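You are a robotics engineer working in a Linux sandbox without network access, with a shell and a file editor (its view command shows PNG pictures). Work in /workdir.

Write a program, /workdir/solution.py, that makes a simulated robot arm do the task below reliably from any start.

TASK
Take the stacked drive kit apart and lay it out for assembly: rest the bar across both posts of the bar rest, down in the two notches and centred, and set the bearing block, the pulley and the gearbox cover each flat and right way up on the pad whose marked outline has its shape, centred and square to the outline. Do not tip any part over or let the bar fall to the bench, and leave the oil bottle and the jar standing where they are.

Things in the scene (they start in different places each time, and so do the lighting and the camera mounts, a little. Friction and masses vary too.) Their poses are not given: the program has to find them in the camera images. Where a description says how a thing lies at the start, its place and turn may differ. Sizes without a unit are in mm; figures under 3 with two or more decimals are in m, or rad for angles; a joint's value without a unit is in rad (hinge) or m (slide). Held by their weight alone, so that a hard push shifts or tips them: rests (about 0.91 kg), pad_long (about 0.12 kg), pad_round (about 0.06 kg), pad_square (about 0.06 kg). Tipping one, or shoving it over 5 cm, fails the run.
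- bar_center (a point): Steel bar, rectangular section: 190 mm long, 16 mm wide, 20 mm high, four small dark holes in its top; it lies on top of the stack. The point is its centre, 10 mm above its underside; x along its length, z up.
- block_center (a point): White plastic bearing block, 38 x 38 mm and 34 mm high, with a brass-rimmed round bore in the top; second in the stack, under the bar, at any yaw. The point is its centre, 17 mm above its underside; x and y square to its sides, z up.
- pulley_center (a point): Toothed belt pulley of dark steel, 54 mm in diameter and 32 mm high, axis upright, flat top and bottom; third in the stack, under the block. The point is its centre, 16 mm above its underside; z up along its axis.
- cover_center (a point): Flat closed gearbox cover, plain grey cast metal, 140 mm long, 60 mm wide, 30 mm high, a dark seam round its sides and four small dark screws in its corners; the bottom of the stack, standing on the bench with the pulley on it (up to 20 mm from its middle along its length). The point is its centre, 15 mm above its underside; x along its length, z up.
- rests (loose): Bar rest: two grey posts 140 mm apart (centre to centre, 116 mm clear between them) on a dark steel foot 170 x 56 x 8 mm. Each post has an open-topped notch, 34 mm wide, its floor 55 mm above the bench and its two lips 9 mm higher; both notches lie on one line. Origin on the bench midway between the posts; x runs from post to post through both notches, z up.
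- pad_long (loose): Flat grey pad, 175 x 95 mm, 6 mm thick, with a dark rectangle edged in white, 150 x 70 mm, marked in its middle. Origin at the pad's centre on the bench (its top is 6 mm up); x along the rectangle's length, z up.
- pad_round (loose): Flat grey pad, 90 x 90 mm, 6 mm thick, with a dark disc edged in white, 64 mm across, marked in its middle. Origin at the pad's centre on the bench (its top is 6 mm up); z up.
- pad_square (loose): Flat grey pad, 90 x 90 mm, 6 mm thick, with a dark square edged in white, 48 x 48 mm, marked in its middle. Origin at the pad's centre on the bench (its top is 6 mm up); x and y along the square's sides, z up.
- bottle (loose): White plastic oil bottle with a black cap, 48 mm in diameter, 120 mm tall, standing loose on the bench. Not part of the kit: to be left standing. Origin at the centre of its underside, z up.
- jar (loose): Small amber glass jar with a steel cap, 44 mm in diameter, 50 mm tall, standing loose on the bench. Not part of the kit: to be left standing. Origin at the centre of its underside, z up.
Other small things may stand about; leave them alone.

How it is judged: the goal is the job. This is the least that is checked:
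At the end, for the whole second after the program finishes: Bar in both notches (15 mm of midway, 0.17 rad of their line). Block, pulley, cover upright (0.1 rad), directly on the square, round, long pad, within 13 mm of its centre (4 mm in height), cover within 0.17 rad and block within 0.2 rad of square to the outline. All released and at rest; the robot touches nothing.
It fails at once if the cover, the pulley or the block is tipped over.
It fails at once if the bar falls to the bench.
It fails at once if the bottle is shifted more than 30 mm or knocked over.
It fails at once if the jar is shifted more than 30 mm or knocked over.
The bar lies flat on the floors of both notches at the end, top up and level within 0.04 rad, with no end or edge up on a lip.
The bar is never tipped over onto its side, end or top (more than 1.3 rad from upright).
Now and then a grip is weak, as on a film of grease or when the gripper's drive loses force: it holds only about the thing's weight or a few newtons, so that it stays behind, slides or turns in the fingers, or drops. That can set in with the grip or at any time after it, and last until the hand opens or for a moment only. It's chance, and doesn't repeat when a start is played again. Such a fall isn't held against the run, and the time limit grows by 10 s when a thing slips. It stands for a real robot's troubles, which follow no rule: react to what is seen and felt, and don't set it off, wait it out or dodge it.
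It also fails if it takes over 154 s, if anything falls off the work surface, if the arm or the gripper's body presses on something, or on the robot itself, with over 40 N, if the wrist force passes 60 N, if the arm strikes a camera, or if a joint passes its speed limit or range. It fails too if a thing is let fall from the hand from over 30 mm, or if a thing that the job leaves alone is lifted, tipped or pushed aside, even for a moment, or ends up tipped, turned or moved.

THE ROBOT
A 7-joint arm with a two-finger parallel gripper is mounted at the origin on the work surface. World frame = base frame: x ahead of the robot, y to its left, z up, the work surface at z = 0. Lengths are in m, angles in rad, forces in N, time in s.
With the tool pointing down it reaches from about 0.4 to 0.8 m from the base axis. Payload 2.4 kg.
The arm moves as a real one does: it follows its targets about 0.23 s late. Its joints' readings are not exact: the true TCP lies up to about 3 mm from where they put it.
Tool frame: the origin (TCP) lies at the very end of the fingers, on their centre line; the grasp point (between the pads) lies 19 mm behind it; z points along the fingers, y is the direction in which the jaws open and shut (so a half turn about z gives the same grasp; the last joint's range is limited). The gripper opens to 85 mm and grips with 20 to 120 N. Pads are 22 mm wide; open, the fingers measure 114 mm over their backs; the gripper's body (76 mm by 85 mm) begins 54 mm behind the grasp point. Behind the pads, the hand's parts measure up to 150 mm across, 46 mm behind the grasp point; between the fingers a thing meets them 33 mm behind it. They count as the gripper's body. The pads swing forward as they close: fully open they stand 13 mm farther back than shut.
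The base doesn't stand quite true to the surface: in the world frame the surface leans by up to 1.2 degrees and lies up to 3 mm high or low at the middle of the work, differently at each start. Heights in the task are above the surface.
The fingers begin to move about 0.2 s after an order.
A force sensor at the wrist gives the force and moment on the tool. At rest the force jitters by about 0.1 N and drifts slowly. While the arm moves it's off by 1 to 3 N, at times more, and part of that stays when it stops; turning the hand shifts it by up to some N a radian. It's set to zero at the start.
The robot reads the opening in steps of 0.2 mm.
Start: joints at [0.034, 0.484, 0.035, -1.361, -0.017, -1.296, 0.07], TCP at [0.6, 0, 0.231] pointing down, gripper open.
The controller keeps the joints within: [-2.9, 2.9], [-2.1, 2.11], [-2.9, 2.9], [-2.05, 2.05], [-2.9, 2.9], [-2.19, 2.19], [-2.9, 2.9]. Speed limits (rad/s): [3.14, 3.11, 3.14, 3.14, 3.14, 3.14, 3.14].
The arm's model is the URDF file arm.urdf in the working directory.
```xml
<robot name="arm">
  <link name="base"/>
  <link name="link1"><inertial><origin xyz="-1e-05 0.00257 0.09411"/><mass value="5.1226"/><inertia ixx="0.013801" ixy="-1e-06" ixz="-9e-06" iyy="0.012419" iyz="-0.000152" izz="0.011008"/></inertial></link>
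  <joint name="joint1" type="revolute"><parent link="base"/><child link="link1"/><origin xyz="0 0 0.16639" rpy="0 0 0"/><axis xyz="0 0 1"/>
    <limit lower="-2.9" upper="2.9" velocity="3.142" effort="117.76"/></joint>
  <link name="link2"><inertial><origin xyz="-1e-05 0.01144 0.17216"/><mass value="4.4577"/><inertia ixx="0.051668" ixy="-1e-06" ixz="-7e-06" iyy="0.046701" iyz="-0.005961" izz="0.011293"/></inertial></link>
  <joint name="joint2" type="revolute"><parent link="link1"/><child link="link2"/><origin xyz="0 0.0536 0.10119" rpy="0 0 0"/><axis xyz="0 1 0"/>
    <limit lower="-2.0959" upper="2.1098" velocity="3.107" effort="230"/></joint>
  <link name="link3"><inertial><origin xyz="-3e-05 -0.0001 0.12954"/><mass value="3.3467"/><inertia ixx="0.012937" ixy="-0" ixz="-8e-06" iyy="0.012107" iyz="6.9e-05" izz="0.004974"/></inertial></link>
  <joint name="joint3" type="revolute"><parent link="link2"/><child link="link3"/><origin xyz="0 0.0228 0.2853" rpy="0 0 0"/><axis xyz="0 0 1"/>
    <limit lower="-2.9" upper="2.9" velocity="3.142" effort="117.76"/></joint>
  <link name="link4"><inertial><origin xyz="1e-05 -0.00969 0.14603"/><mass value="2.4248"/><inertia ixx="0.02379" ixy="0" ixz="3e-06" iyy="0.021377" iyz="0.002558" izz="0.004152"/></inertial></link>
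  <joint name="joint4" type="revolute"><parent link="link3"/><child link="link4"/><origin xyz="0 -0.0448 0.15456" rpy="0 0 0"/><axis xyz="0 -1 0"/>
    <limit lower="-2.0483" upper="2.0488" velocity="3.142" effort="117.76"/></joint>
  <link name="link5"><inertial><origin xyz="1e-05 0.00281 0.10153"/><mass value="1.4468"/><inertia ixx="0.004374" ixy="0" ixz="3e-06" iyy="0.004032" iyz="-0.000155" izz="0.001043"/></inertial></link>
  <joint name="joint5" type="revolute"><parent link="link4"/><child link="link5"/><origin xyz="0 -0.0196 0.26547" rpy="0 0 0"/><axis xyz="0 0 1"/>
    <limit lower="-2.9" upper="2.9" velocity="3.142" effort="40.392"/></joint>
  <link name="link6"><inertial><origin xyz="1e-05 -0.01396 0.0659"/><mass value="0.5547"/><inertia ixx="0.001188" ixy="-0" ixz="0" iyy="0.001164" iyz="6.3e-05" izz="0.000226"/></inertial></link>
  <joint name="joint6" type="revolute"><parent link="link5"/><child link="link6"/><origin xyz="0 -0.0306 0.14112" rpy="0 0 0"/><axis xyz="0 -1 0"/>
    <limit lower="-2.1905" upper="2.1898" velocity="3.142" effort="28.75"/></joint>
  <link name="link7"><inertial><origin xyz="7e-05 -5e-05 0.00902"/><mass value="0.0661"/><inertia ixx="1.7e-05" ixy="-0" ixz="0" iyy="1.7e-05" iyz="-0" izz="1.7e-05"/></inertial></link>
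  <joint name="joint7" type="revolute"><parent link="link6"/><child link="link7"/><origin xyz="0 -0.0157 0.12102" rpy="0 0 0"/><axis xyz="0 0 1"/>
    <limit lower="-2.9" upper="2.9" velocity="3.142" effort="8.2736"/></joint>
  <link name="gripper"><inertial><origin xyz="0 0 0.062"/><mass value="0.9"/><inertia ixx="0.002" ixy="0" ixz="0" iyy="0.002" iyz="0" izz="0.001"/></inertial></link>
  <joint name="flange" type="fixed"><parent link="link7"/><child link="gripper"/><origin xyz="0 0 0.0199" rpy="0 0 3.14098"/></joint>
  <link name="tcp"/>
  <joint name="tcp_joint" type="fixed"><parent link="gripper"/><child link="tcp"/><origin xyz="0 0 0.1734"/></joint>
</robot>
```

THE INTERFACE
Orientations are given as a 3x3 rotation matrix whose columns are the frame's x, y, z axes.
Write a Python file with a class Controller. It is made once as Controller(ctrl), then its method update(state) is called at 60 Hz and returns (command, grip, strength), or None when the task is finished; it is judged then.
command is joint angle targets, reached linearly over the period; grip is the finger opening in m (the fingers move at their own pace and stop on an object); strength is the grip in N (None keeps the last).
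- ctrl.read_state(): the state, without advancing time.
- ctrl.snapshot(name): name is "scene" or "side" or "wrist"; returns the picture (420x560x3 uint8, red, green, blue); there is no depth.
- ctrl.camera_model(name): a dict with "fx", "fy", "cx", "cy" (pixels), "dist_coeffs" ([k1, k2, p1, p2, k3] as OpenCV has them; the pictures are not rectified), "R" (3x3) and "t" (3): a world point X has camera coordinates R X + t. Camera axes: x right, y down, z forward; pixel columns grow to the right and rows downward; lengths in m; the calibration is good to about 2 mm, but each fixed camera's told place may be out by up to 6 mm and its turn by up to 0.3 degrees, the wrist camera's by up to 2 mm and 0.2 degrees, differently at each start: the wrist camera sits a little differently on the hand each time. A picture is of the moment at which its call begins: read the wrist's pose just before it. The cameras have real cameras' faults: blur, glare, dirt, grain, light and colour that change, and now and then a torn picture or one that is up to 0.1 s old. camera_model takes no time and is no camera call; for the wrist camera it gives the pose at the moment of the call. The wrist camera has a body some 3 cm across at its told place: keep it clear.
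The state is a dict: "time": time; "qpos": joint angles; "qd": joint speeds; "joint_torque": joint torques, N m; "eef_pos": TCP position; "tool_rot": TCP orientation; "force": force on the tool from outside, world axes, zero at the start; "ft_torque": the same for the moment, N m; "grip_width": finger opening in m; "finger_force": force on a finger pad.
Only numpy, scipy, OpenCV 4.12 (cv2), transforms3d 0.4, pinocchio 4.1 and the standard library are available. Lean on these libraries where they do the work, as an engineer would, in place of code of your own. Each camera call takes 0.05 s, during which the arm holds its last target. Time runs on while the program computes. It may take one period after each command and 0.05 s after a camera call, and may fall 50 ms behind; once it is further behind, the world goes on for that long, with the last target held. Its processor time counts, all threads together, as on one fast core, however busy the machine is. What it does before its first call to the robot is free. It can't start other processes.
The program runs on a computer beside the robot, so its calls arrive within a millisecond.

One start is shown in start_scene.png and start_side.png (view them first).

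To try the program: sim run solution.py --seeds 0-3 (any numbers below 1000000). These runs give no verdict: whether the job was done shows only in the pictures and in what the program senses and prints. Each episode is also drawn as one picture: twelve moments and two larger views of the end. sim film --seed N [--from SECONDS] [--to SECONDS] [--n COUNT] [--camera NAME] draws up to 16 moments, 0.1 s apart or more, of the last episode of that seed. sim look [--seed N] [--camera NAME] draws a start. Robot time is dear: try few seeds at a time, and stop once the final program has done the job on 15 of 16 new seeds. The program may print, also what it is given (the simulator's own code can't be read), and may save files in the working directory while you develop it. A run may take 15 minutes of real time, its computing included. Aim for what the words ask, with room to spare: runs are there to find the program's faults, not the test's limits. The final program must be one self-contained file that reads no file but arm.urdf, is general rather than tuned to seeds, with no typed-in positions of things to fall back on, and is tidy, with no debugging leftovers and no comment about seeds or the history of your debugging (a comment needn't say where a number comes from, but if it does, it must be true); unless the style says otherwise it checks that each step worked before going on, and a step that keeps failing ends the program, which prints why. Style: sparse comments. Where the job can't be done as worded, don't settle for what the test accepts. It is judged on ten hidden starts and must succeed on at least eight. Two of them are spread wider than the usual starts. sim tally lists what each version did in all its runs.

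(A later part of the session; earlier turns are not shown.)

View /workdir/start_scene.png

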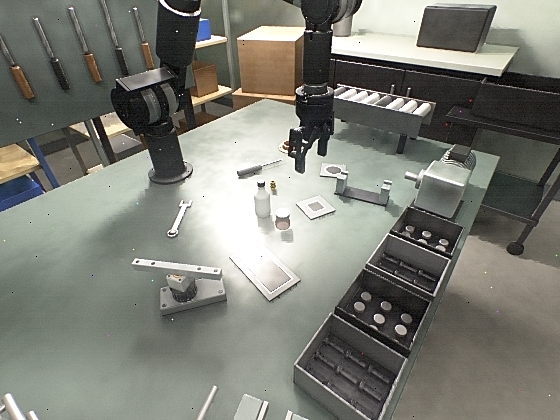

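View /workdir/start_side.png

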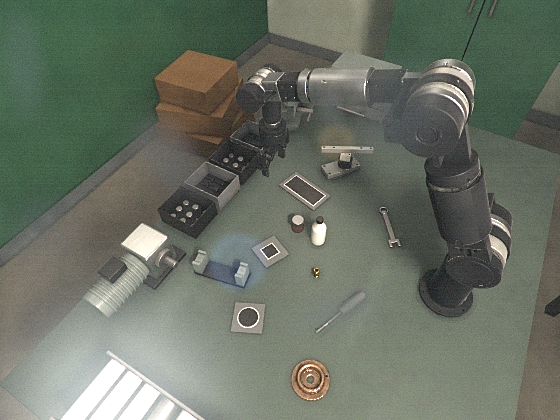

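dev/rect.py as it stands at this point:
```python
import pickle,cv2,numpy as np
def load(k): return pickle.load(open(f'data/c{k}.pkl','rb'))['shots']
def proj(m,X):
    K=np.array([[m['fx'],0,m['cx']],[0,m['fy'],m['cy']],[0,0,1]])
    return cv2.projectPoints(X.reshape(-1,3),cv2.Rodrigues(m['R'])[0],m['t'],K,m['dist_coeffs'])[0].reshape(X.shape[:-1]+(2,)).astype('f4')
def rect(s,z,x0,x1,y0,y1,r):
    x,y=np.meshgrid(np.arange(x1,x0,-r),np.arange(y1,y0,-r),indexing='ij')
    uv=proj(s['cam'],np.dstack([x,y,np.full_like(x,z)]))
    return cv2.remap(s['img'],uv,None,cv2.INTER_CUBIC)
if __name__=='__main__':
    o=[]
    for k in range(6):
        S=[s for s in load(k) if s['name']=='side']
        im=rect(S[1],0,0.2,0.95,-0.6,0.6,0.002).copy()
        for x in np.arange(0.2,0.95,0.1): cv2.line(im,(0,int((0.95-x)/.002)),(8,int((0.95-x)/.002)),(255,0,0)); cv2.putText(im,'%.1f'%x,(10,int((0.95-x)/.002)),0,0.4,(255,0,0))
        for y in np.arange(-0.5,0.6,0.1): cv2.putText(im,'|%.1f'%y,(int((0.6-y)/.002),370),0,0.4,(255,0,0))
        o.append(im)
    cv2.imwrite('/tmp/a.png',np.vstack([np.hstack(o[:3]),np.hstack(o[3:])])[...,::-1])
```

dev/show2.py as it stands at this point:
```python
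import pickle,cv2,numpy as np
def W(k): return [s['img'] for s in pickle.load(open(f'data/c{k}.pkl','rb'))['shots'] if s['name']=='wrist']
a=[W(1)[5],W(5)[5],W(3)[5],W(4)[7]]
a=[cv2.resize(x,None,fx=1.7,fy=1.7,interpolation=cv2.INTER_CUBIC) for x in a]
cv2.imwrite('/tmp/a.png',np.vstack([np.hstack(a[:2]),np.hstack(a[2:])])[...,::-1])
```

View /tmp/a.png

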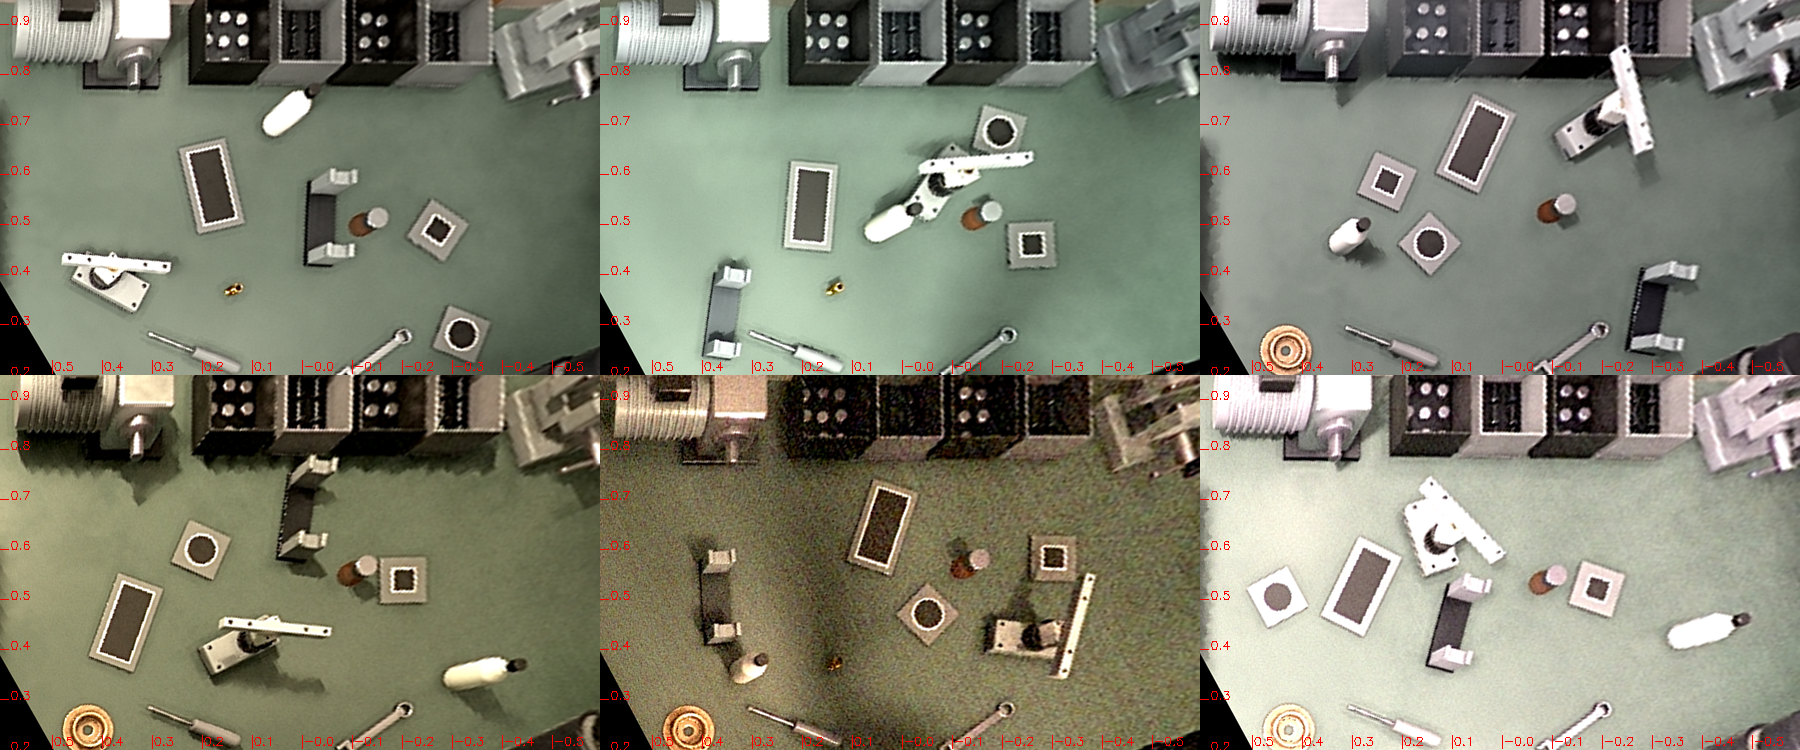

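```bash
cd /workdir; cat > dev/geo.py <<'E'
import sys; sys.path.insert(0,'dev')
from rect import *
def back(m,uv,z):
    K=np.array([[m['fx'],0,m['cx']],[0,m['fy'],m['cy']],[0,0,1]])
    n=cv2.undistortPoints(np.array([[uv]],float),K,m['dist_coeffs']).ravel()
    d=m['R'].T@np.r_[n,1]; c=-m['R'].T@m['t']; return c+d*(z-c[2])/d[2]
def W(k): return [s for s in load(k) if s['name']=='wrist']
def patch(s,uv0,uv1,z,zz=None):
    a,b=back(s['cam'],np.array(uv0)/1.7,z),back(s['cam'],np.array(uv1)/1.7,z); c=(a+b)/2; e=(b-a)/np.linalg.norm(b-a); f=np.array([-e[1],e[0],0])
    print(np.linalg.norm(b-a),c)
    u,v=np.meshgrid(np.arange(-.11,.11,.00025),np.arange(.055,-.055,-.00025))
    X=c+u[...,None]*e+v[...,None]*f
    if zz is not None: X[...,2]=zz
    im=cv2.remap(s['img'],proj(s['cam'],X),None,cv2.INTER_CUBIC)
    for i in range(0,880,40): cv2.line(im,(i,0),(i,10),(255,0,0)); cv2.putText(im,str(i//4-110),(i-8,22),0,.35,(255,255,0)); im[::4,i]=(255,0,0)
    for i in range(20,440,40): im[i,::4]=(255,0,0)
    return im
s1=W(1)[5]; s3=W(3)[5]
o=[patch(s1,(427,470),(768,445),.116),patch(s1,(215,325),(228,510),.006),patch(s3,(435,1106-714),(467,853-714),.055),patch(s3,(435,1106-714),(467,853-714),.055,.064),patch(s1,(525,450),(630,316),.03),patch(s1,(725,222),(822,222),.006)]
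cv2.imwrite('/tmp/a.png',np.vstack([np.hstack(o[:2]),np.hstack(o[2:4]),np.hstack(o[4:])])[...,::-1])
E
python dev/geo.py
```

View /tmp/a.png

```text
0.1704443933269942 [ 0.57718769 -0.06413391  0.116     ]
0.14832902367437 [0.54153273 0.18340451 0.006     ]
0.1413224039558068 [0.65694205 0.01125592 0.055     ]
0.1413224039558068 [0.65694205 0.01125592 0.055     ]
0.11257165323905385 [ 0.58116277 -0.06902263  0.03      ]
0.06508979068014237 [ 0.68441167 -0.19710872  0.006     ]
```

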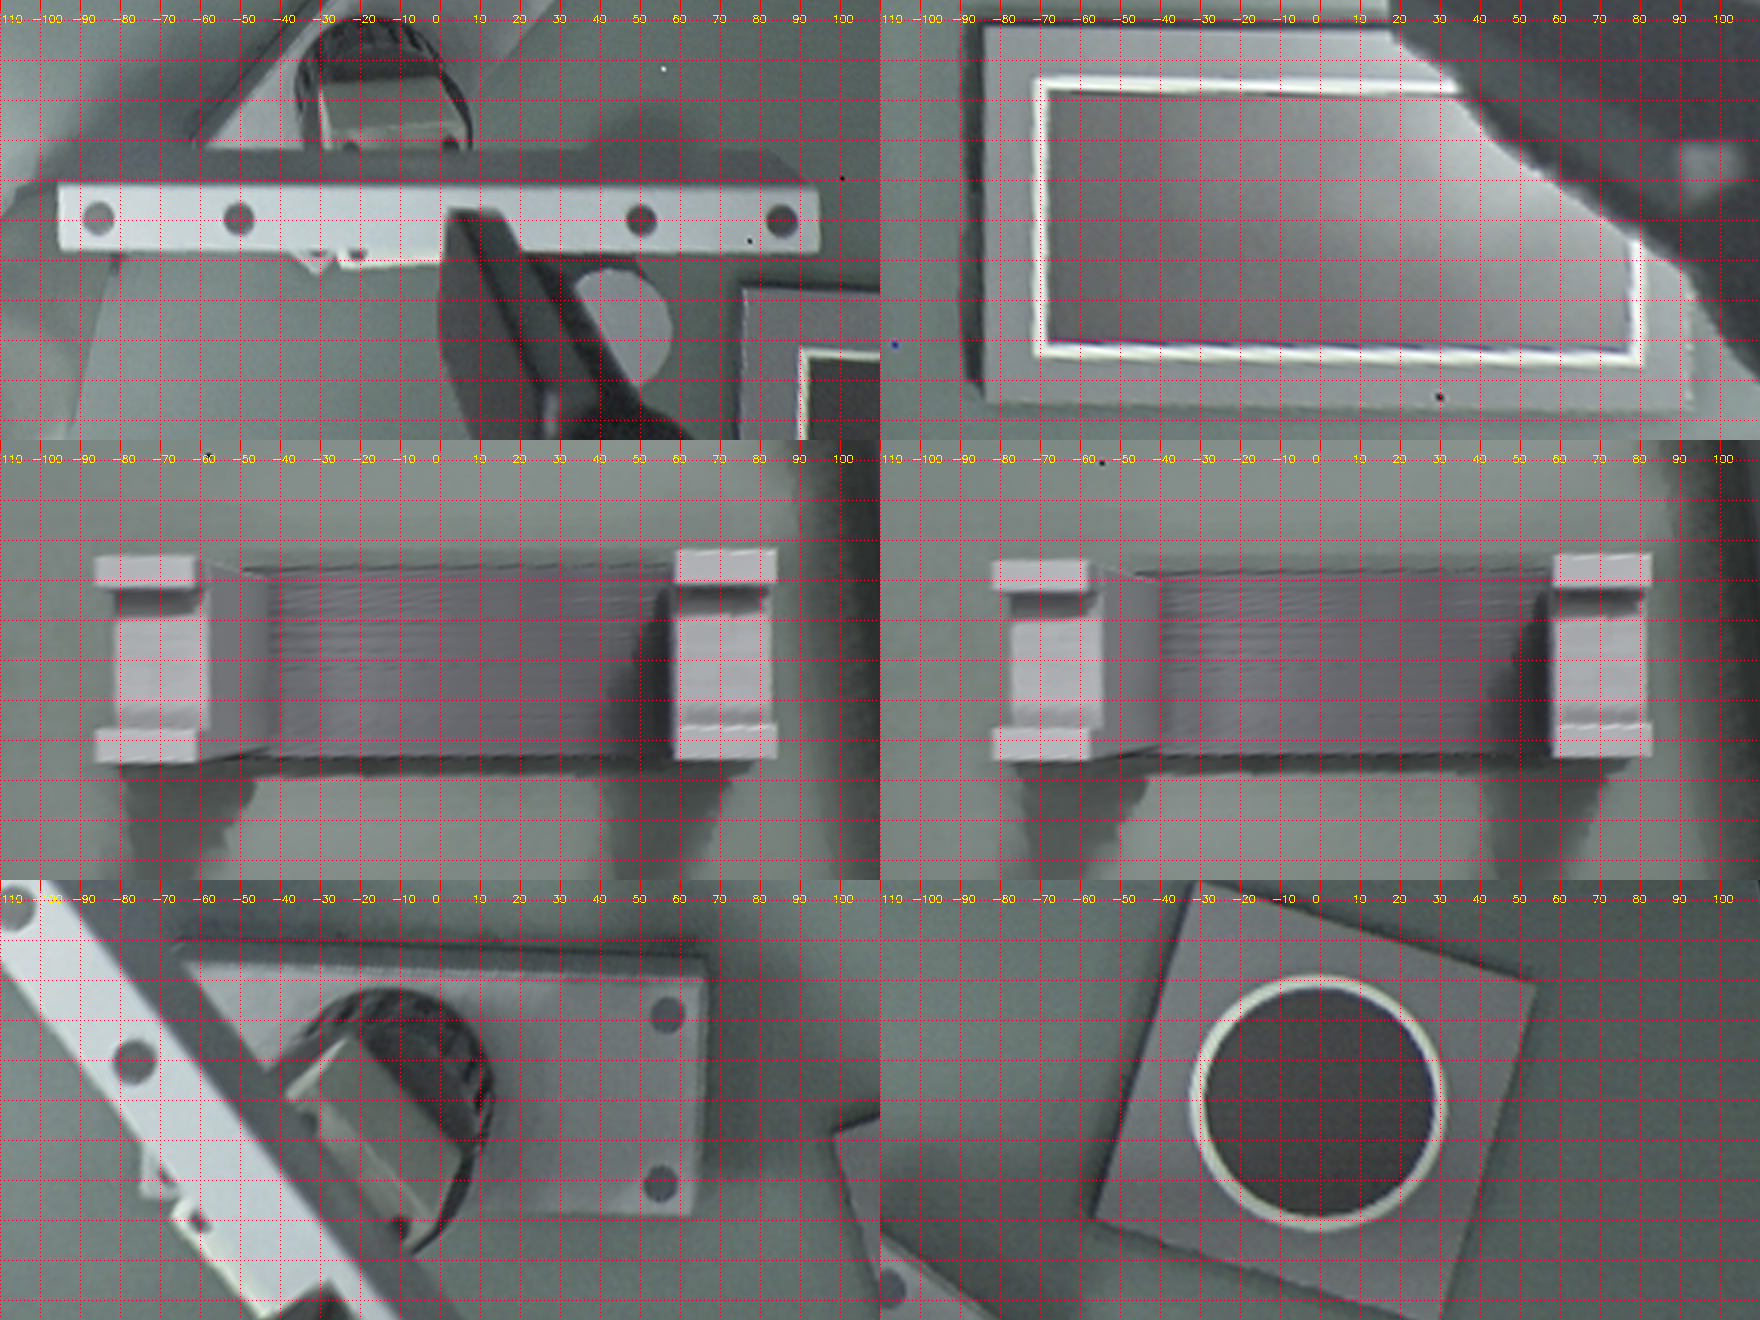

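```bash
cd /workdir; cat > dev/p1.py <<'E'
"""Takes the stacked drive kit apart and lays it out on its pads and bar rest.

Things are found by matching edge models to wrist camera pictures from several sides.
A pose is [x, y, z, yaw, pitch, roll] of a thing's underside, in a frame that lies in the bench top.
"""
import cv2
import numpy as np
import pinocchio as pin
from scipy import ndimage
from scipy.optimize import least_squares

cv2.setNumThreads(1)
MM = 1e-3
OPEN = 0.085


def matrix(pose):
    out = np.eye(4)
    out[:3, :3] = pin.rpy.rpyToMatrix(float(pose[5]), float(pose[4]), float(pose[3]))
    out[:3, 3] = pose[:3]
    return out


def pose_of(mat):
    return np.r_[mat[:3, 3], pin.rpy.matrixToRpy(mat[:3, :3].copy())[::-1]]


def level(x, y, z, yaw):
    return np.array([x, y, z, yaw, 0.0, 0.0])


def apply(mat, points):
    return points @ mat[:3, :3].T + mat[:3, 3]


def wrap(angle, period=2 * np.pi):
    return (angle + period / 2) % period - period / 2


# ---------------------------------------------------------------- models

def box(length, width, x=0, y=0):
    return (np.array([[1, 1], [-1, 1], [-1, -1], [1, -1]]) * [length / 2, width / 2] + [x, y]) * MM


def disc(diameter, x=0, y=0):
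    a = np.linspace(0, 2 * np.pi, int(np.clip(diameter, 8, 32)), endpoint=False)
    return (np.c_[np.cos(a), np.sin(a)] * diameter / 2 + [x, y]) * MM


def sides(polygon):
    step = np.roll(polygon, -1, 0) - polygon
    length = np.linalg.norm(step, axis=1)
    return step / length[:, None], length


class Thing:
    """Convex prisms (outline, bottom, top) and drawn loops (outline, height, +1 if lighter inside, -1 if darker)."""

    def __init__(self, name, period, solids, loops, search_heights):
        self.name, self.period = name, period
        self.search_heights = np.array(search_heights) * MM
        self.solids = [(outline, low * MM, high * MM) for outline, low, high in solids]
        self.height = max(high for _, _, high in self.solids)
        self.radius = max(np.linalg.norm(outline, axis=1).max() for outline, _, _ in self.solids)
        rows = []
        for outline, z, sign in loops:
            for start, along, length in zip(outline, *sides(outline)):
                n = max(1, round(length / (3 * MM)))
                rows += [[*(start + along * length * (i + 0.5) / n), z * MM, *along, 0, sign] for i in range(n)]
        rows = np.array(rows)
        self.points, self.tangents, self.signs = rows[:, :3], rows[:, 3:6], rows[:, 6]
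        self.faces = []
        for outline, low, high in self.solids:
            along = sides(outline)[0]
            normals = np.r_[np.c_[along[:, 1], -along[:, 0], 0 * along[:, 0]], [[0, 0, 1], [0, 0, -1]]]
            offsets = np.r_[(normals[:-2, :2] * outline).sum(1), high, -low]
            self.faces.append((normals, offsets - 0.3 * MM))
        self.pose = None

    def hides(self, pose, points, eye):
        to_local = np.linalg.inv(matrix(pose))
        points, eye = apply(to_local, points), apply(to_local, eye)
        hidden = np.zeros(len(points), bool)
        for normals, offsets in self.faces:
            rate = (points - eye) @ normals.T + 1e-12
            t = (offsets - normals @ eye) / rate
            enter = np.where(rate < 0, t, 0).max(1)
            hidden |= enter < np.where(rate > 0, t, 1).min(1)
        return hidden


def make_things():
    def pad(name, period, plate, outer, inner):
        return Thing(name, period, [(plate, 0, 6)], [(outer, 6, 1), (inner, 6, -1)]
                     + ([(plate, 6, 0)] if period else []), [6])

    def corners(x, y):
        return [(i * x, j * y) for i in (-1, 1) for j in (-1, 1)]

    bar, block, cover, foot = box(190, 16), box(38, 38), box(140, 60), box(170, 56)
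    posts = [box(24, 50, x) for x in (-70, 70)]
    lips = [box(24, 8, x, y) for x, y in corners(70, 21)]
    things = [
        pad("pad_long", np.pi, box(175, 95), box(150, 70), box(144, 64)),
        pad("pad_square", np.pi / 2, box(90, 90), box(48, 48), box(42, 42)),
        pad("pad_round", 0, disc(110), disc(64), disc(58)),
        Thing("rests", np.pi, [(foot, 0, 8)] + [(p, 8, 55) for p in posts] + [(p, 55, 64) for p in lips],
              [(foot, 8, 0)] + [(box(24, 34, x), 55, 0) for x in (-70, 70)] + [(p, 64, 0) for p in lips], [8, 55, 64]),
        Thing("bar", np.pi, [(bar, 0, 20)],
              [(bar, 20, 0), (bar, 0, 0)] + [(disc(8, x), 20, -1) for x in (-85, -50, 50, 85)], [20]),
        Thing("block", np.pi / 2, [(block, 0, 34)], [(block, 34, 0), (block, 0, 0)], [34]),
        Thing("pulley", 0, [(disc(54), 0, 32)], [(disc(54), 32, 0), (disc(54), 0, 0)], [32]),
        Thing("cover", np.pi, [(cover, 0, 30)],
              [(cover, 30, 0), (cover, 0, 0)] + [(disc(9, x, y), 30, -1) for x, y in corners(61, 21)], [30]),
        Thing("jar", 0, [(disc(44), 0, 50)], [(disc(44), 0, 0), (disc(42), 50, 0)], [0, 50]),
        Thing("bottle", 0, [(disc(48), 0, 95), (disc(26), 95, 120)],
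              [(disc(48), 0, 0), (disc(48), 85, 0), (disc(26), 120, 0)], [0, 85, 120]),
    ]
    return {thing.name: thing for thing in things}


def tip_setback(width):
    """How far the fingertips stand behind the TCP: they swing on links about 57 mm long."""
    return np.sqrt(0.057 ** 2 - 0.007 ** 2) - np.sqrt(0.057 ** 2 - (width / 2 - 0.007 + 0.001) ** 2)


def hand_hulls(width):
    """Corners of convex pieces that enclose the hand, in the tool frame."""
    tip, half = -tip_setback(width), width / 2

    def slab(x, y0, y1, z):
        return [[i * x, y, z] for i in (-1, 1) for y in (y0, y1)]

    knuckle = slab(0.014, half, half + 0.028, tip - 0.04)
    finger = slab(0.012, half, half + 0.015, tip) + knuckle
    links = slab(0.018, half, half + 0.036, tip - 0.046) + slab(0.02, 0.0, 0.078, -0.095)
    body = slab(0.034, -0.043, 0.043, -0.075) + slab(0.038, -0.043, 0.043, -0.12)
    return [np.array(body)] + [np.array(piece) * [1, side, 1] for piece in (finger, links) for side in (-1, 1)]


# ---------------------------------------------------------------- vision

class Rig:
    """Estimates shared by all pictures: the bench's frame in the world, and the camera's mounting error."""

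    def __init__(self):
        self.set(np.zeros(9))

    def set(self, values):
        self.values = np.array(values)
        self.bench = matrix([0, 0, values[0], 0, values[1], values[2]])
        self.mount = matrix(values[3:])


def edge_field(image, noise):
    """Per pixel: edge direction as a doubled angle (2 channels), and the brightness slope's direction (2)."""
    gx, gy = (cv2.Sobel(image, cv2.CV_32F, *d, scale=1 / 8) for d in ((1, 0), (0, 1)))
    total = np.ones((1, 3), np.float32)
    xx, yy, xy = (cv2.transform(a * b, total) for a, b in ((gx, gx), (gy, gy), (gx, gy)))
    scale = 1 / (xx + yy + noise ** 2)
    slope = np.hypot(gx[..., 0], gy[..., 0]) * scale
    return cv2.merge([(xx - yy) * scale, 2 * xy * scale, gx[..., 0] * slope, gy[..., 0] * slope])


class View:
    COLOURS = np.float32([[0.3, 0.5, 0.2], [1.0, -1.0, 0.0], [0.0, -0.7, 0.7]])

    def __init__(self, picture, camera, state, rig):
        self.rig = rig
        self.K = np.array([[camera["fx"], 0, camera["cx"]], [0, camera["fy"], camera["cy"]], [0, 0, 1]])
        self.told = pin.SE3(np.array(camera["R"]), np.array(camera["t"])).homogeneous
        self.tool = pin.SE3(np.array(state["tool_rot"]), np.array(state["eef_pos"])).homogeneous
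        image = cv2.undistort(picture, self.K, np.array(camera["dist_coeffs"]))
        self.image = cv2.GaussianBlur(cv2.transform(np.float32(image), self.COLOURS), (0, 0), 0.6)
        self.image[..., 1:] = cv2.GaussianBlur(self.image[..., 1:], (0, 0), 1.0)
        self.gx, self.gy = (cv2.Sobel(self.image, cv2.CV_32F, *d, scale=1 / 8) for d in ((1, 0), (0, 1)))
        self.noise = 1 + 2.5 * float(np.median(np.linalg.norm(np.dstack([self.gx[::4, ::4], self.gy[::4, ::4]]), axis=2)))
        mask = np.zeros(image.shape[:2], np.uint8)
        mask[1:-1, 1:-1] = 1
        for hull in hand_hulls(state["grip_width"]):
            pixels = self.pixels(apply(self.told @ self.tool, hull))
            cv2.fillConvexPoly(mask, cv2.convexHull(np.int32(pixels)), 0)
        self.mask = cv2.erode(mask, np.ones((9, 9), np.uint8))

    def extrinsic(self):
        return self.rig.mount @ self.told @ self.rig.bench

    def eye(self):
        return np.linalg.inv(self.extrinsic())[:3, 3]

    def pixels(self, points):
        image = points @ self.K.T
        return image[:, :2] / np.maximum(image[:, 2:], 0.01)

    def project(self, points):
        return self.pixels(apply(self.extrinsic(), points))

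    def rectify(self, grid, z):
        """The picture, and each pixel's weight, on a level plane."""
        plane = np.array([[grid.step, 0, grid.x], [0, grid.step, grid.y], [0, 0, z], [0, 0, 1]])
        H = self.K @ (self.extrinsic() @ plane)[:3]
        flags = cv2.INTER_LINEAR | cv2.WARP_INVERSE_MAP
        image = cv2.warpPerspective(self.image, H, grid.size, flags=flags, borderMode=cv2.BORDER_REPLICATE)
        eye = self.eye()
        slant = np.float32(np.add.outer((grid.ys - eye[1]) ** 2, (grid.xs - eye[0]) ** 2) / (eye[2] - z) ** 2)
        return image, cv2.warpPerspective(self.mask, H, grid.size, flags=flags) / (1 + slant) ** 2

    def match(self, thing, pose, others, reach):
        """Searches across each visible model edge for a picture edge."""
        mat, eye = matrix(pose), self.eye()
        points = apply(mat, thing.points)
        uv = self.project(points)
        seen = cv2.remap(self.mask, np.float32(uv[None]), None, cv2.INTER_NEAREST)[0] > 0
        for other, other_pose in [(thing, pose)] + [(o, o.pose) for o in others]:
            if seen.any() and np.linalg.norm(other_pose[:2] - pose[:2]) < 0.3:
                seen[seen] = ~other.hides(other_pose, points[seen], eye)
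        if seen.sum() < 8:
            return None
        uv, signs = uv[seen], thing.signs[seen, None]
        along = self.project(points[seen] + thing.tangents[seen] @ mat[:3, :3].T * MM) - uv
        along /= np.linalg.norm(along, axis=1, keepdims=True)
        inward = np.c_[along[:, 1], -along[:, 0]]
        steps = np.arange(-reach - 1, reach + 1.1, 0.5)
        samples = np.float32(uv[:, None] + steps[:, None] * inward[:, None])
        gx, gy = (cv2.remap(g, samples, None, cv2.INTER_LINEAR) for g in (self.gx, self.gy))
        across, lengthwise = (gx * d[:, :1, None] + gy * d[:, 1:, None] for d in (inward, along))
        power, stray = (across ** 2).sum(2), (lengthwise ** 2).sum(2)
        power *= signs * across[..., 0] >= 0
        clarity = np.maximum(power - 2 * stray, 0) / (power + stray + self.noise ** 2)
        peak = (power[:, 1:-1] > power[:, :-2]) & (power[:, 1:-1] >= power[:, 2:])
        merit = peak * clarity[:, 1:-1] * np.exp(-0.5 * (steps[1:-1] / (0.7 * reach)) ** 2)
        row, best = np.arange(len(uv)), 1 + (merit * power[:, 1:-1] ** 0.125).argmax(1)
        a, b, c = (np.sqrt(power[row, best + i]) for i in (-1, 0, 1))
        shift = steps[best] + 0.25 * np.clip((a - c) / np.minimum(a - 2 * b + c, -1e-6), -1, 1)
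        return Match(self, thing.points[seen], inward, (uv * inward).sum(1) + shift, merit[row, best - 1])


class Match:
    def __init__(self, view, points, normals, offsets, merit):
        self.view, self.points, self.normals, self.offsets, self.merit = view, points, normals, offsets, merit

    def errors(self, mat):
        uv = self.view.pixels(apply(self.view.extrinsic() @ mat, self.points))
        error = (uv * self.normals).sum(1) - self.offsets
        return 0.5 * np.sqrt(self.merit) * error / (1 + error ** 2) ** 0.25


class Grid:
    def __init__(self, low, high, step):
        self.x, self.y, self.step = low[0], low[1], step
        self.xs, self.ys = (np.arange(a, b, step) for a, b in zip(low, high))
        self.size = len(self.xs), len(self.ys)


def fused_edges(views, grid, z):
    total, weights = 0, 0.3
    for view in views:
        image, weight = view.rectify(grid, z)
        total = total + edge_field(image, 1.5 * view.noise) * weight[..., None]
        weights = weights + weight
    return total / weights[..., None]


def search(thing, views, grid, z, count):
    """The best level poses at height z, by correlating the thing's outline with the fused edges."""
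    half = int(thing.radius / grid.step) + 3
    layers = []
    for height in thing.search_heights:
        field = cv2.copyMakeBorder(fused_edges(views, grid, z + height), *[half] * 4, cv2.BORDER_CONSTANT)
        layers.append((field, np.isclose(thing.points[:, 2], height)))
    turns = max(1, int(thing.period * thing.radius / (2.2 * grid.step)))
    yaws = np.arange(turns) * thing.period / turns
    scores = np.zeros((turns, *grid.size[::-1]), np.float32)
    for score, yaw in zip(scores, yaws):
        turn = matrix(level(0, 0, 0, yaw))
        cells = np.round(apply(turn, thing.points)[:, :2] / grid.step).astype(int) + half
        along = apply(turn, thing.tangents)
        nx, ny, sign = -along[:, 1], along[:, 0], thing.signs
        values = np.c_[(nx * nx - ny * ny) * (sign == 0), 2 * nx * ny * (sign == 0), 2 * sign * nx, 2 * sign * ny]
        for field, chosen in layers:
            template = np.zeros((2 * half + 1, 2 * half + 1, 4), np.float32)
            np.add.at(template, (cells[chosen, 1], cells[chosen, 0]), values[chosen])
            score += cv2.matchTemplate(field, template, cv2.TM_CCORR)
    best = scores.max(0)
    rows, cols = np.nonzero(best == ndimage.maximum_filter(best, 9))
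    order = np.argsort(-best[rows, cols])[:count]
    return [level(grid.xs[c], grid.ys[r], z, yaws[scores[:, r, c].argmax()]) for r, c in zip(rows[order], cols[order])]


def matches(thing, pose, views, others, reach):
    return [m for m in (view.match(thing, pose, others, reach) for view in views) if m]


def agreement(thing, pose, views, others):
    """Share of the visible model edges that the pictures bear out."""
    found = matches(thing, pose, views, others, 1.5)
    return sum(m.merit.sum() for m in found) / (sum(len(m.merit) for m in found) + 0.3 * len(thing.points))


def refine(thing, pose, views, others, spread, reaches=(4, 2.5, 1.5)):
    """Fits the pose to the pictures; spread is how far each coordinate may be out (0: fixed)."""
    spread = np.array(spread) * [1, 1, 1, bool(thing.period), 1, 1]
    basis = np.diag(spread)[:, spread > 0]
    x = np.zeros(basis.shape[1])
    for reach in reaches:
        found = matches(thing, pose + basis @ x, views, others, reach)

        def errors(v):
            mat = matrix(pose + basis @ v)
            return np.concatenate([m.errors(mat) for m in found] + [v])

        x = least_squares(errors, x, max_nfev=4, ftol=1e-3).x
    return pose + basis @ x


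def calibrate(rig, things, views):
    """Fits the bench plane, the camera mount and the standing things together."""
    spread = np.r_[0.01, 0.015, 0.015, [0.7 * MM] * 3, [0.0015] * 3]
    free = [0, 1, 3]
    for reach in (3, 2):
        found = [matches(t, t.pose, views, [o for o in things if o is not t], reach) for t in things]

        def errors(v):
            rig.set(v[:9] * spread)
            out = [v]
            for thing, group, shift in zip(things, found, v[9:].reshape(-1, 3)):
                pose = thing.pose.copy()
                pose[free] += shift * [0.01, 0.01, 0.1]
                mat = matrix(pose)
                out += [m.errors(mat) for m in group]
            return np.concatenate(out)

        x = least_squares(errors, np.r_[rig.values / spread, np.zeros(3 * len(things))], max_nfev=4, ftol=1e-3).x
        rig.set(x[:9] * spread)
        for thing, shift in zip(things, x[9:].reshape(-1, 3)):
            thing.pose[free] += shift * [0.01, 0.01, 0.1]
E
cat > dev/t1.py <<'E'
import sys,time,pickle; sys.path.insert(0,'dev')
from p1 import *
np.set_printoptions(precision=4,suppress=True,linewidth=150)
def draw(v,raw,things):
    im=cv2.undistort(raw['img'],v.K,raw['cam']['dist_coeffs']); im=cv2.resize(im,None,fx=2,fy=2,interpolation=cv2.INTER_CUBIC)
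    cs,_=cv2.findContours(cv2.resize(v.mask,None,fx=2,fy=2),cv2.RETR_LIST,cv2.CHAIN_APPROX_SIMPLE); cv2.drawContours(im,cs,-1,(255,255,0),1)
    for t in things:
        if t.pose is None: continue
        m=v.match(t,t.pose,[o for o in things if o is not t and o.pose is not None],1.5)
        if m is None: continue
        for p,w in zip(v.project(apply(matrix(t.pose),m.points)),m.merit):
            cv2.circle(im,(int(round((p[0]*2+.5)*8)),int(round((p[1]*2+.5)*8))),8,(0,255,0) if w>.4 else (255,0,0),-1,shift=3)
    return im[...,::-1]
if __name__=='__main__':
  for k in map(int,sys.argv[1:]):
    S=[s for s in pickle.load(open(f'data/c{k}.pkl','rb'))['shots'] if s['name']=='wrist']
    rig=Rig(); t0=time.process_time(); V=[View(s['img'],s['cam'],s['st'],rig) for s in S]; print('seed',k,'views',time.process_time()-t0,[round(v.noise,1) for v in V])
    T=make_things(); g=Grid((0.1,-0.65),(0.84,0.65),0.003); known=[]
    for n,z in [('pad_long',0),('pad_square',0),('pad_round',0),('bar',.096),('rests',0),('cover',0),('jar',0),('bottle',0)]:
        t=T[n]; t0=time.process_time(); C=search(t,V[:7],g,z,4); t1=time.process_time()
        R=[refine(t,c,V[:7],known,[.01,.01,.005,.1,0,0]) for c in C]; A=[agreement(t,r,V[:7],known) for r in R]
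        t.pose=R[int(np.argmax(A))]; known.append(t)
        print('%10s'%n,t.pose[:4],np.round(A,2),'%.2f %.2f'%(t1-t0,time.process_time()-t1))
    for t in known: t.pose[2]=.096*(t.name=='bar')
    t0=time.process_time(); calibrate(rig,known[:6],V[:7]); print(rig.values*1000,time.process_time()-t0)
    for t in known:
        o=[x for x in known if x is not t]; p=refine(t,t.pose,V[:7],o,[.01,.01,.005,.1,0,0]); print('%10s'%t.name,(p-t.pose)[:4]*1000,round(agreement(t,p,V[:7],o),2))
    cv2.imwrite(f'/tmp/o{k}.png',np.vstack([np.hstack([draw(V[i],S[i],known) for i in r]) for r in ((1,5),(4,7))]))
E
OMP_NUM_THREADS=1 OPENBLAS_NUM_THREADS=1 python dev/t1.py 0 1 2 3 4 5
```

```text
seed 0 views 0.12138980200000005 [3.6, 3.7, 3.7, 3.8, 3.5, 3.7, 3.4, 3.3]
  pad_long [0.5777 0.1751 0.0005 0.2188] [0.31 0.15 0.16 0.16] 0.94 0.14
pad_square [ 0.4891 -0.2764  0.0027  0.9707] [0.68 0.39 0.39 0.18] 0.43 0.08
 pad_round [0.3728 0.4149 0.0024 0.    ] [0.   0.09 0.14 0.  ] 0.07 0.05
       bar [ 0.7618 -0.0353  0.0894  1.5378] [0.23 0.21 0.22 0.24] 0.76 0.07
     rests [ 0.5014 -0.0439  0.0012  3.0756] [0.43 0.28 0.28 0.21] 2.05 0.16
     cover [0.8056 0.1473 0.0006 1.5606] [0.27 0.24 0.29 0.15] 0.59 0.14
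       jar [ 0.4983 -0.12    0.0053  0.    ] [0.55 0.2  0.15 0.07] 0.11 0.08
    bottle [0.7019 0.047  0.0007 0.    ] [0.34 0.03 0.1  0.14] 0.16 0.09
[ 8.5107 14.0444 -1.6763 -0.43   -0.5336 -0.2205  4.5105 -2.285  -2.5204] 0.28729041099999986
  pad_long [-0.0679  0.1659  0.9021 -0.7684] 0.35
pad_square [ 0.0864  0.1092  0.3648 -0.6687] 0.71
 pad_round [ 1.1336 -0.3618  2.4396  0.    ] 0.13
       bar [ 0.5148  0.3934 -2.5626  8.0926] 0.26
     rests [0.1507 0.4326 0.5792 5.8743] 0.49
     cover [ 1.474   0.615  -5.3569 -0.4978] 0.37
       jar [-0.1558 -1.8288  3.8436  0.    ] 0.59
    bottle [-0.7095  0.0465  0.5325  0.    ] 0.35
seed 1 views 0.10090022799999954 [2.6, 3.0, 2.8, 3.1, 2.8, 3.1, 2.7, 3.1]
  pad_long [0.538  0.1818 0.0037 3.0395] [0.74 0.24 0.27 0.22] 0.88 0.15
pad_square [ 0.4578 -0.2549  0.0052  0.0442] [0.7  0.48 0.34 0.33] 0.42 0.10
 pad_round [ 0.6839 -0.1961  0.0009  0.    ] [0.78 0.   0.   0.  ] 0.06 0.03
       bar [ 0.5777 -0.0636  0.0971  1.6481] [0.51 0.37 0.37 0.21] 0.76 0.12
     rests [ 0.8077 -0.0255 -0.0038  1.5605] [0.14 0.24 0.37 0.36] 2.17 0.12
     cover [ 0.5787 -0.0642  0.0009  2.5237] [0.47 0.34 0.23 0.1 ] 0.64 0.16
       jar [ 0.5088 -0.14    0.0035  0.    ] [0.51 0.11 0.11 0.21] 0.13 0.07
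    bottle [0.4901 0.0522 0.0012 0.    ] [0.12 0.3  0.05 0.21] 0.18 0.08
[ 9.4727 13.8233 -2.5285 -0.4438  0.6875  0.1757  4.8209 -3.051  -4.909 ] 0.3390476910000011
  pad_long [ 0.0447 -0.1013  0.3945 -0.4275] 0.81
pad_square [0.3317 0.2123 0.7321 0.7709] 0.78
 pad_round [-0.0496  0.13    0.4552  0.    ] 0.87
       bar [-0.2264 -0.0594 -0.8234  0.1283] 0.67
     rests [-0.3438 -0.5291  1.1583 -0.1404] 0.44
     cover [-0.1616 -0.1382 -1.1172  1.5277] 0.51
       jar [ 2.2382 -1.3651  1.1712  0.    ] 0.51
    bottle [ 0.5097 -1.9269  1.2918  0.    ] 0.32
seed 2 views 0.07789578999999947 [2.3, 2.4, 2.2, 2.5, 2.2, 2.4, 2.0, 2.0]
  pad_long [0.648  0.0427 0.0038 2.6851] [0.7  0.26 0.21 0.22] 0.93 0.19
pad_square [0.5736 0.2204 0.0045 1.1415] [0.7  0.36 0.3  0.4 ] 0.43 0.11
 pad_round [0.4504 0.1363 0.0053 0.    ] [0.71 0.   0.   0.  ] 0.07 0.03
       bar [ 0.6767 -0.1793  0.0943  0.2467] [0.68 0.24 0.51 0.25] 0.86 0.11
     rests [0.6541 0.0607 0.002  2.6857] [0.16 0.13 0.12 0.23] 2.44 0.18
     cover [ 0.6798 -0.1859 -0.0016  2.1644] [0.43 0.3  0.18 0.16] 0.65 0.16
       jar [ 0.5114 -0.1033  0.0035  0.    ] [0.51 0.19 0.26 0.2 ] 0.12 0.08
    bottle [0.4533 0.3121 0.0005 0.    ] [0.3  0.05 0.18 0.05] 0.19 0.09
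[ 0.9813 -0.6757 12.8665 -0.0905  0.9217  0.2951  6.183  -1.971  -2.8524] 0.33250660499999896
  pad_long [ 0.0159 -0.1087  0.9983 -0.3948] 0.76
pad_square [-0.0916  0.149  -0.3486  0.1339] 0.78
 pad_round [ 0.3889 -0.1772  1.1607  0.    ] 0.8
       bar [ 0.0579 -0.0138 -0.2695  0.3903] 0.7
     rests [ 0.3255 -0.1012 -1.6968 -1.4343] 0.25
     cover [-0.0126 -0.2092 -1.8987  0.8767] 0.47
       jar [ 2.3095 -0.4683  3.7501  0.    ] 0.57
    bottle [ 0.63   -0.142   3.2465  0.    ] 0.4
seed 3 views 0.06281091900000035 [2.5, 2.2, 2.4, 2.3, 2.2, 2.4, 2.1, 2.3]
  pad_long [0.4535 0.3499 0.0037 2.7965] [0.75 0.23 0.33 0.19] 0.89 0.14
pad_square [ 0.5343 -0.1993  0.0003  0.0094] [0.73 0.36 0.38 0.34] 0.42 0.11
 pad_round [0.5956 0.2014 0.0043 0.    ] [0.76 0.18 0.18 0.  ] 0.06 0.07
       bar [0.7458 0.0247 0.0938 1.5968] [0.2  0.16 0.16 0.16] 0.78 0.10
     rests [0.6574 0.0124 0.0023 3.0092] [0.6  0.24 0.14 0.32] 2.32 0.16
     cover [0.4048 0.1352 0.0006 2.0136] [0.33 0.44 0.27 0.28] 0.62 0.14
       jar [ 0.5442 -0.0922  0.0033  0.    ] [0.51 0.16 0.15 0.11] 0.11 0.09
    bottle [ 0.6029  0.209  -0.0025  0.    ] [0.18 0.14 0.04 0.1 ] 0.17 0.11
[ -7.8938 -16.5807   5.6507  -0.2599   0.2214   0.1132   4.7884  -2.7075  -2.9266] 0.30978327800000116
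  pad_long [-0.0391  0.0072  0.0241  0.0897] 0.79
pad_square [0.0478 0.0559 0.1684 0.085 ] 0.81
 pad_round [0.2513 0.0003 0.7637 0.    ] 0.82
       bar [ 0.499   0.468  -2.0755 -3.005 ] 0.2
     rests [ 0.0025 -0.0538  0.1413  0.2018] 0.69
     cover [-0.5775 -0.1055 -0.5172  3.4797] 0.46
       jar [ 2.2255 -0.848   3.1352  0.    ] 0.54
    bottle [2.2521 0.0495 1.7348 0.    ] 0.13
seed 4 views 0.06307141799999982 [3.0, 3.2, 3.0, 3.2, 2.8, 2.9, 2.9, 2.5]
  pad_long [0.6448 0.0338 0.0032 2.8087] [0.73 0.26 0.24 0.24] 0.89 0.18
pad_square [ 0.5799 -0.3045  0.0049 -0.0286] [0.73 0.35 0.47 0.35] 0.42 0.09
 pad_round [ 0.4696 -0.0527  0.0065  0.    ] [0.71 0.   0.   0.  ] 0.07 0.04
       bar [ 0.761  -0.0153  0.0939  1.5526] [0.26 0.15 0.29 0.2 ] 0.78 0.10
     rests [0.497  0.3679 0.0022 0.0463] [0.63 0.13 0.14 0.26] 2.24 0.14
     cover [ 0.4123 -0.2365  0.0024  1.4597] [0.33 0.21 0.34 0.24] 0.60 0.11
       jar [ 0.5611 -0.1246  0.0033  0.    ] [0.48 0.17 0.14 0.15] 0.11 0.07
    bottle [ 0.6007 -0.2841  0.0007  0.    ] [0.04 0.06 0.15 0.09] 0.16 0.08
[ 6.6105  6.3117 -4.1891 -0.1192  0.5117  0.1346  3.8123 -1.7757 -2.7014] 0.27022258799999577
  pad_long [-0.0297  0.0102  0.0327 -0.2481] 0.77
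pad_square [-0.0285 -0.1954 -0.299   0.562 ] 0.73
 pad_round [0.82   0.1331 2.1885 0.    ] 0.75
       bar [-0.5889 -0.9991  3.1091  6.4801] 0.3
     rests [-0.2181  0.4319 -0.6193 -0.2404] 0.64
     cover [ -2.7015  -0.4343  -2.1132 -18.1832] 0.37
       jar [ 1.6966 -0.1511  1.6251  0.    ] 0.54
    bottle [ 1.5825 -0.2531 -0.5652  0.    ] 0.16
seed 5 views 0.06341367899999995 [3.2, 3.2, 3.1, 3.6, 3.1, 3.3, 2.7, 2.7]
  pad_long [0.526  0.2782 0.0069 2.6723] [0.64 0.25 0.23 0.2 ] 0.86 0.14
pad_square [ 0.5193 -0.1941 -0.0014  1.244 ] [0.67 0.33 0.35 0.31] 0.40 0.11
 pad_round [0.5051 0.4441 0.0091 0.    ] [0.16 0.17 0.6  0.18] 0.06 0.07
       bar [0.6035 0.1354 0.0966 0.775 ] [0.61 0.49 0.48 0.21] 0.80 0.11
     rests [0.4421 0.1022 0.0032 2.8553] [0.5  0.1  0.26 0.28] 2.24 0.14
     cover [0.6164 0.1463 0.0004 0.2807] [0.39 0.36 0.12 0.24] 0.64 0.16
       jar [ 0.5295 -0.0807  0.0017  0.    ] [0.48 0.1  0.35 0.17] 0.12 0.08
    bottle [ 0.4294 -0.3609  0.0015  0.    ] [0.32 0.05 0.12 0.17] 0.19 0.09
[-0.526  -1.0813 11.2945 -0.3904 -0.3741 -0.118   5.7235 -2.4715 -2.0007] 0.3193974049999966
  pad_long [ 0.9209  0.0565  2.3046 -3.0895] 0.73
pad_square [ 0.0101 -0.0254 -0.0914 -0.0528] 0.78
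 pad_round [ 1.1927 -1.7333  3.5772  0.    ] 0.62
       bar [0.075  0.0788 0.0036 0.1246] 0.69
     rests [ 0.2808 -0.859   1.341  10.8662] 0.54
     cover [ 0.0578  0.3297 -0.3344 -1.2858] 0.41
       jar [ 0.6909 -0.9621  2.6501  0.    ] 0.54
    bottle [-1.6696 -3.3088 -0.6701  0.    ] 0.28
```

View /tmp/o1.png

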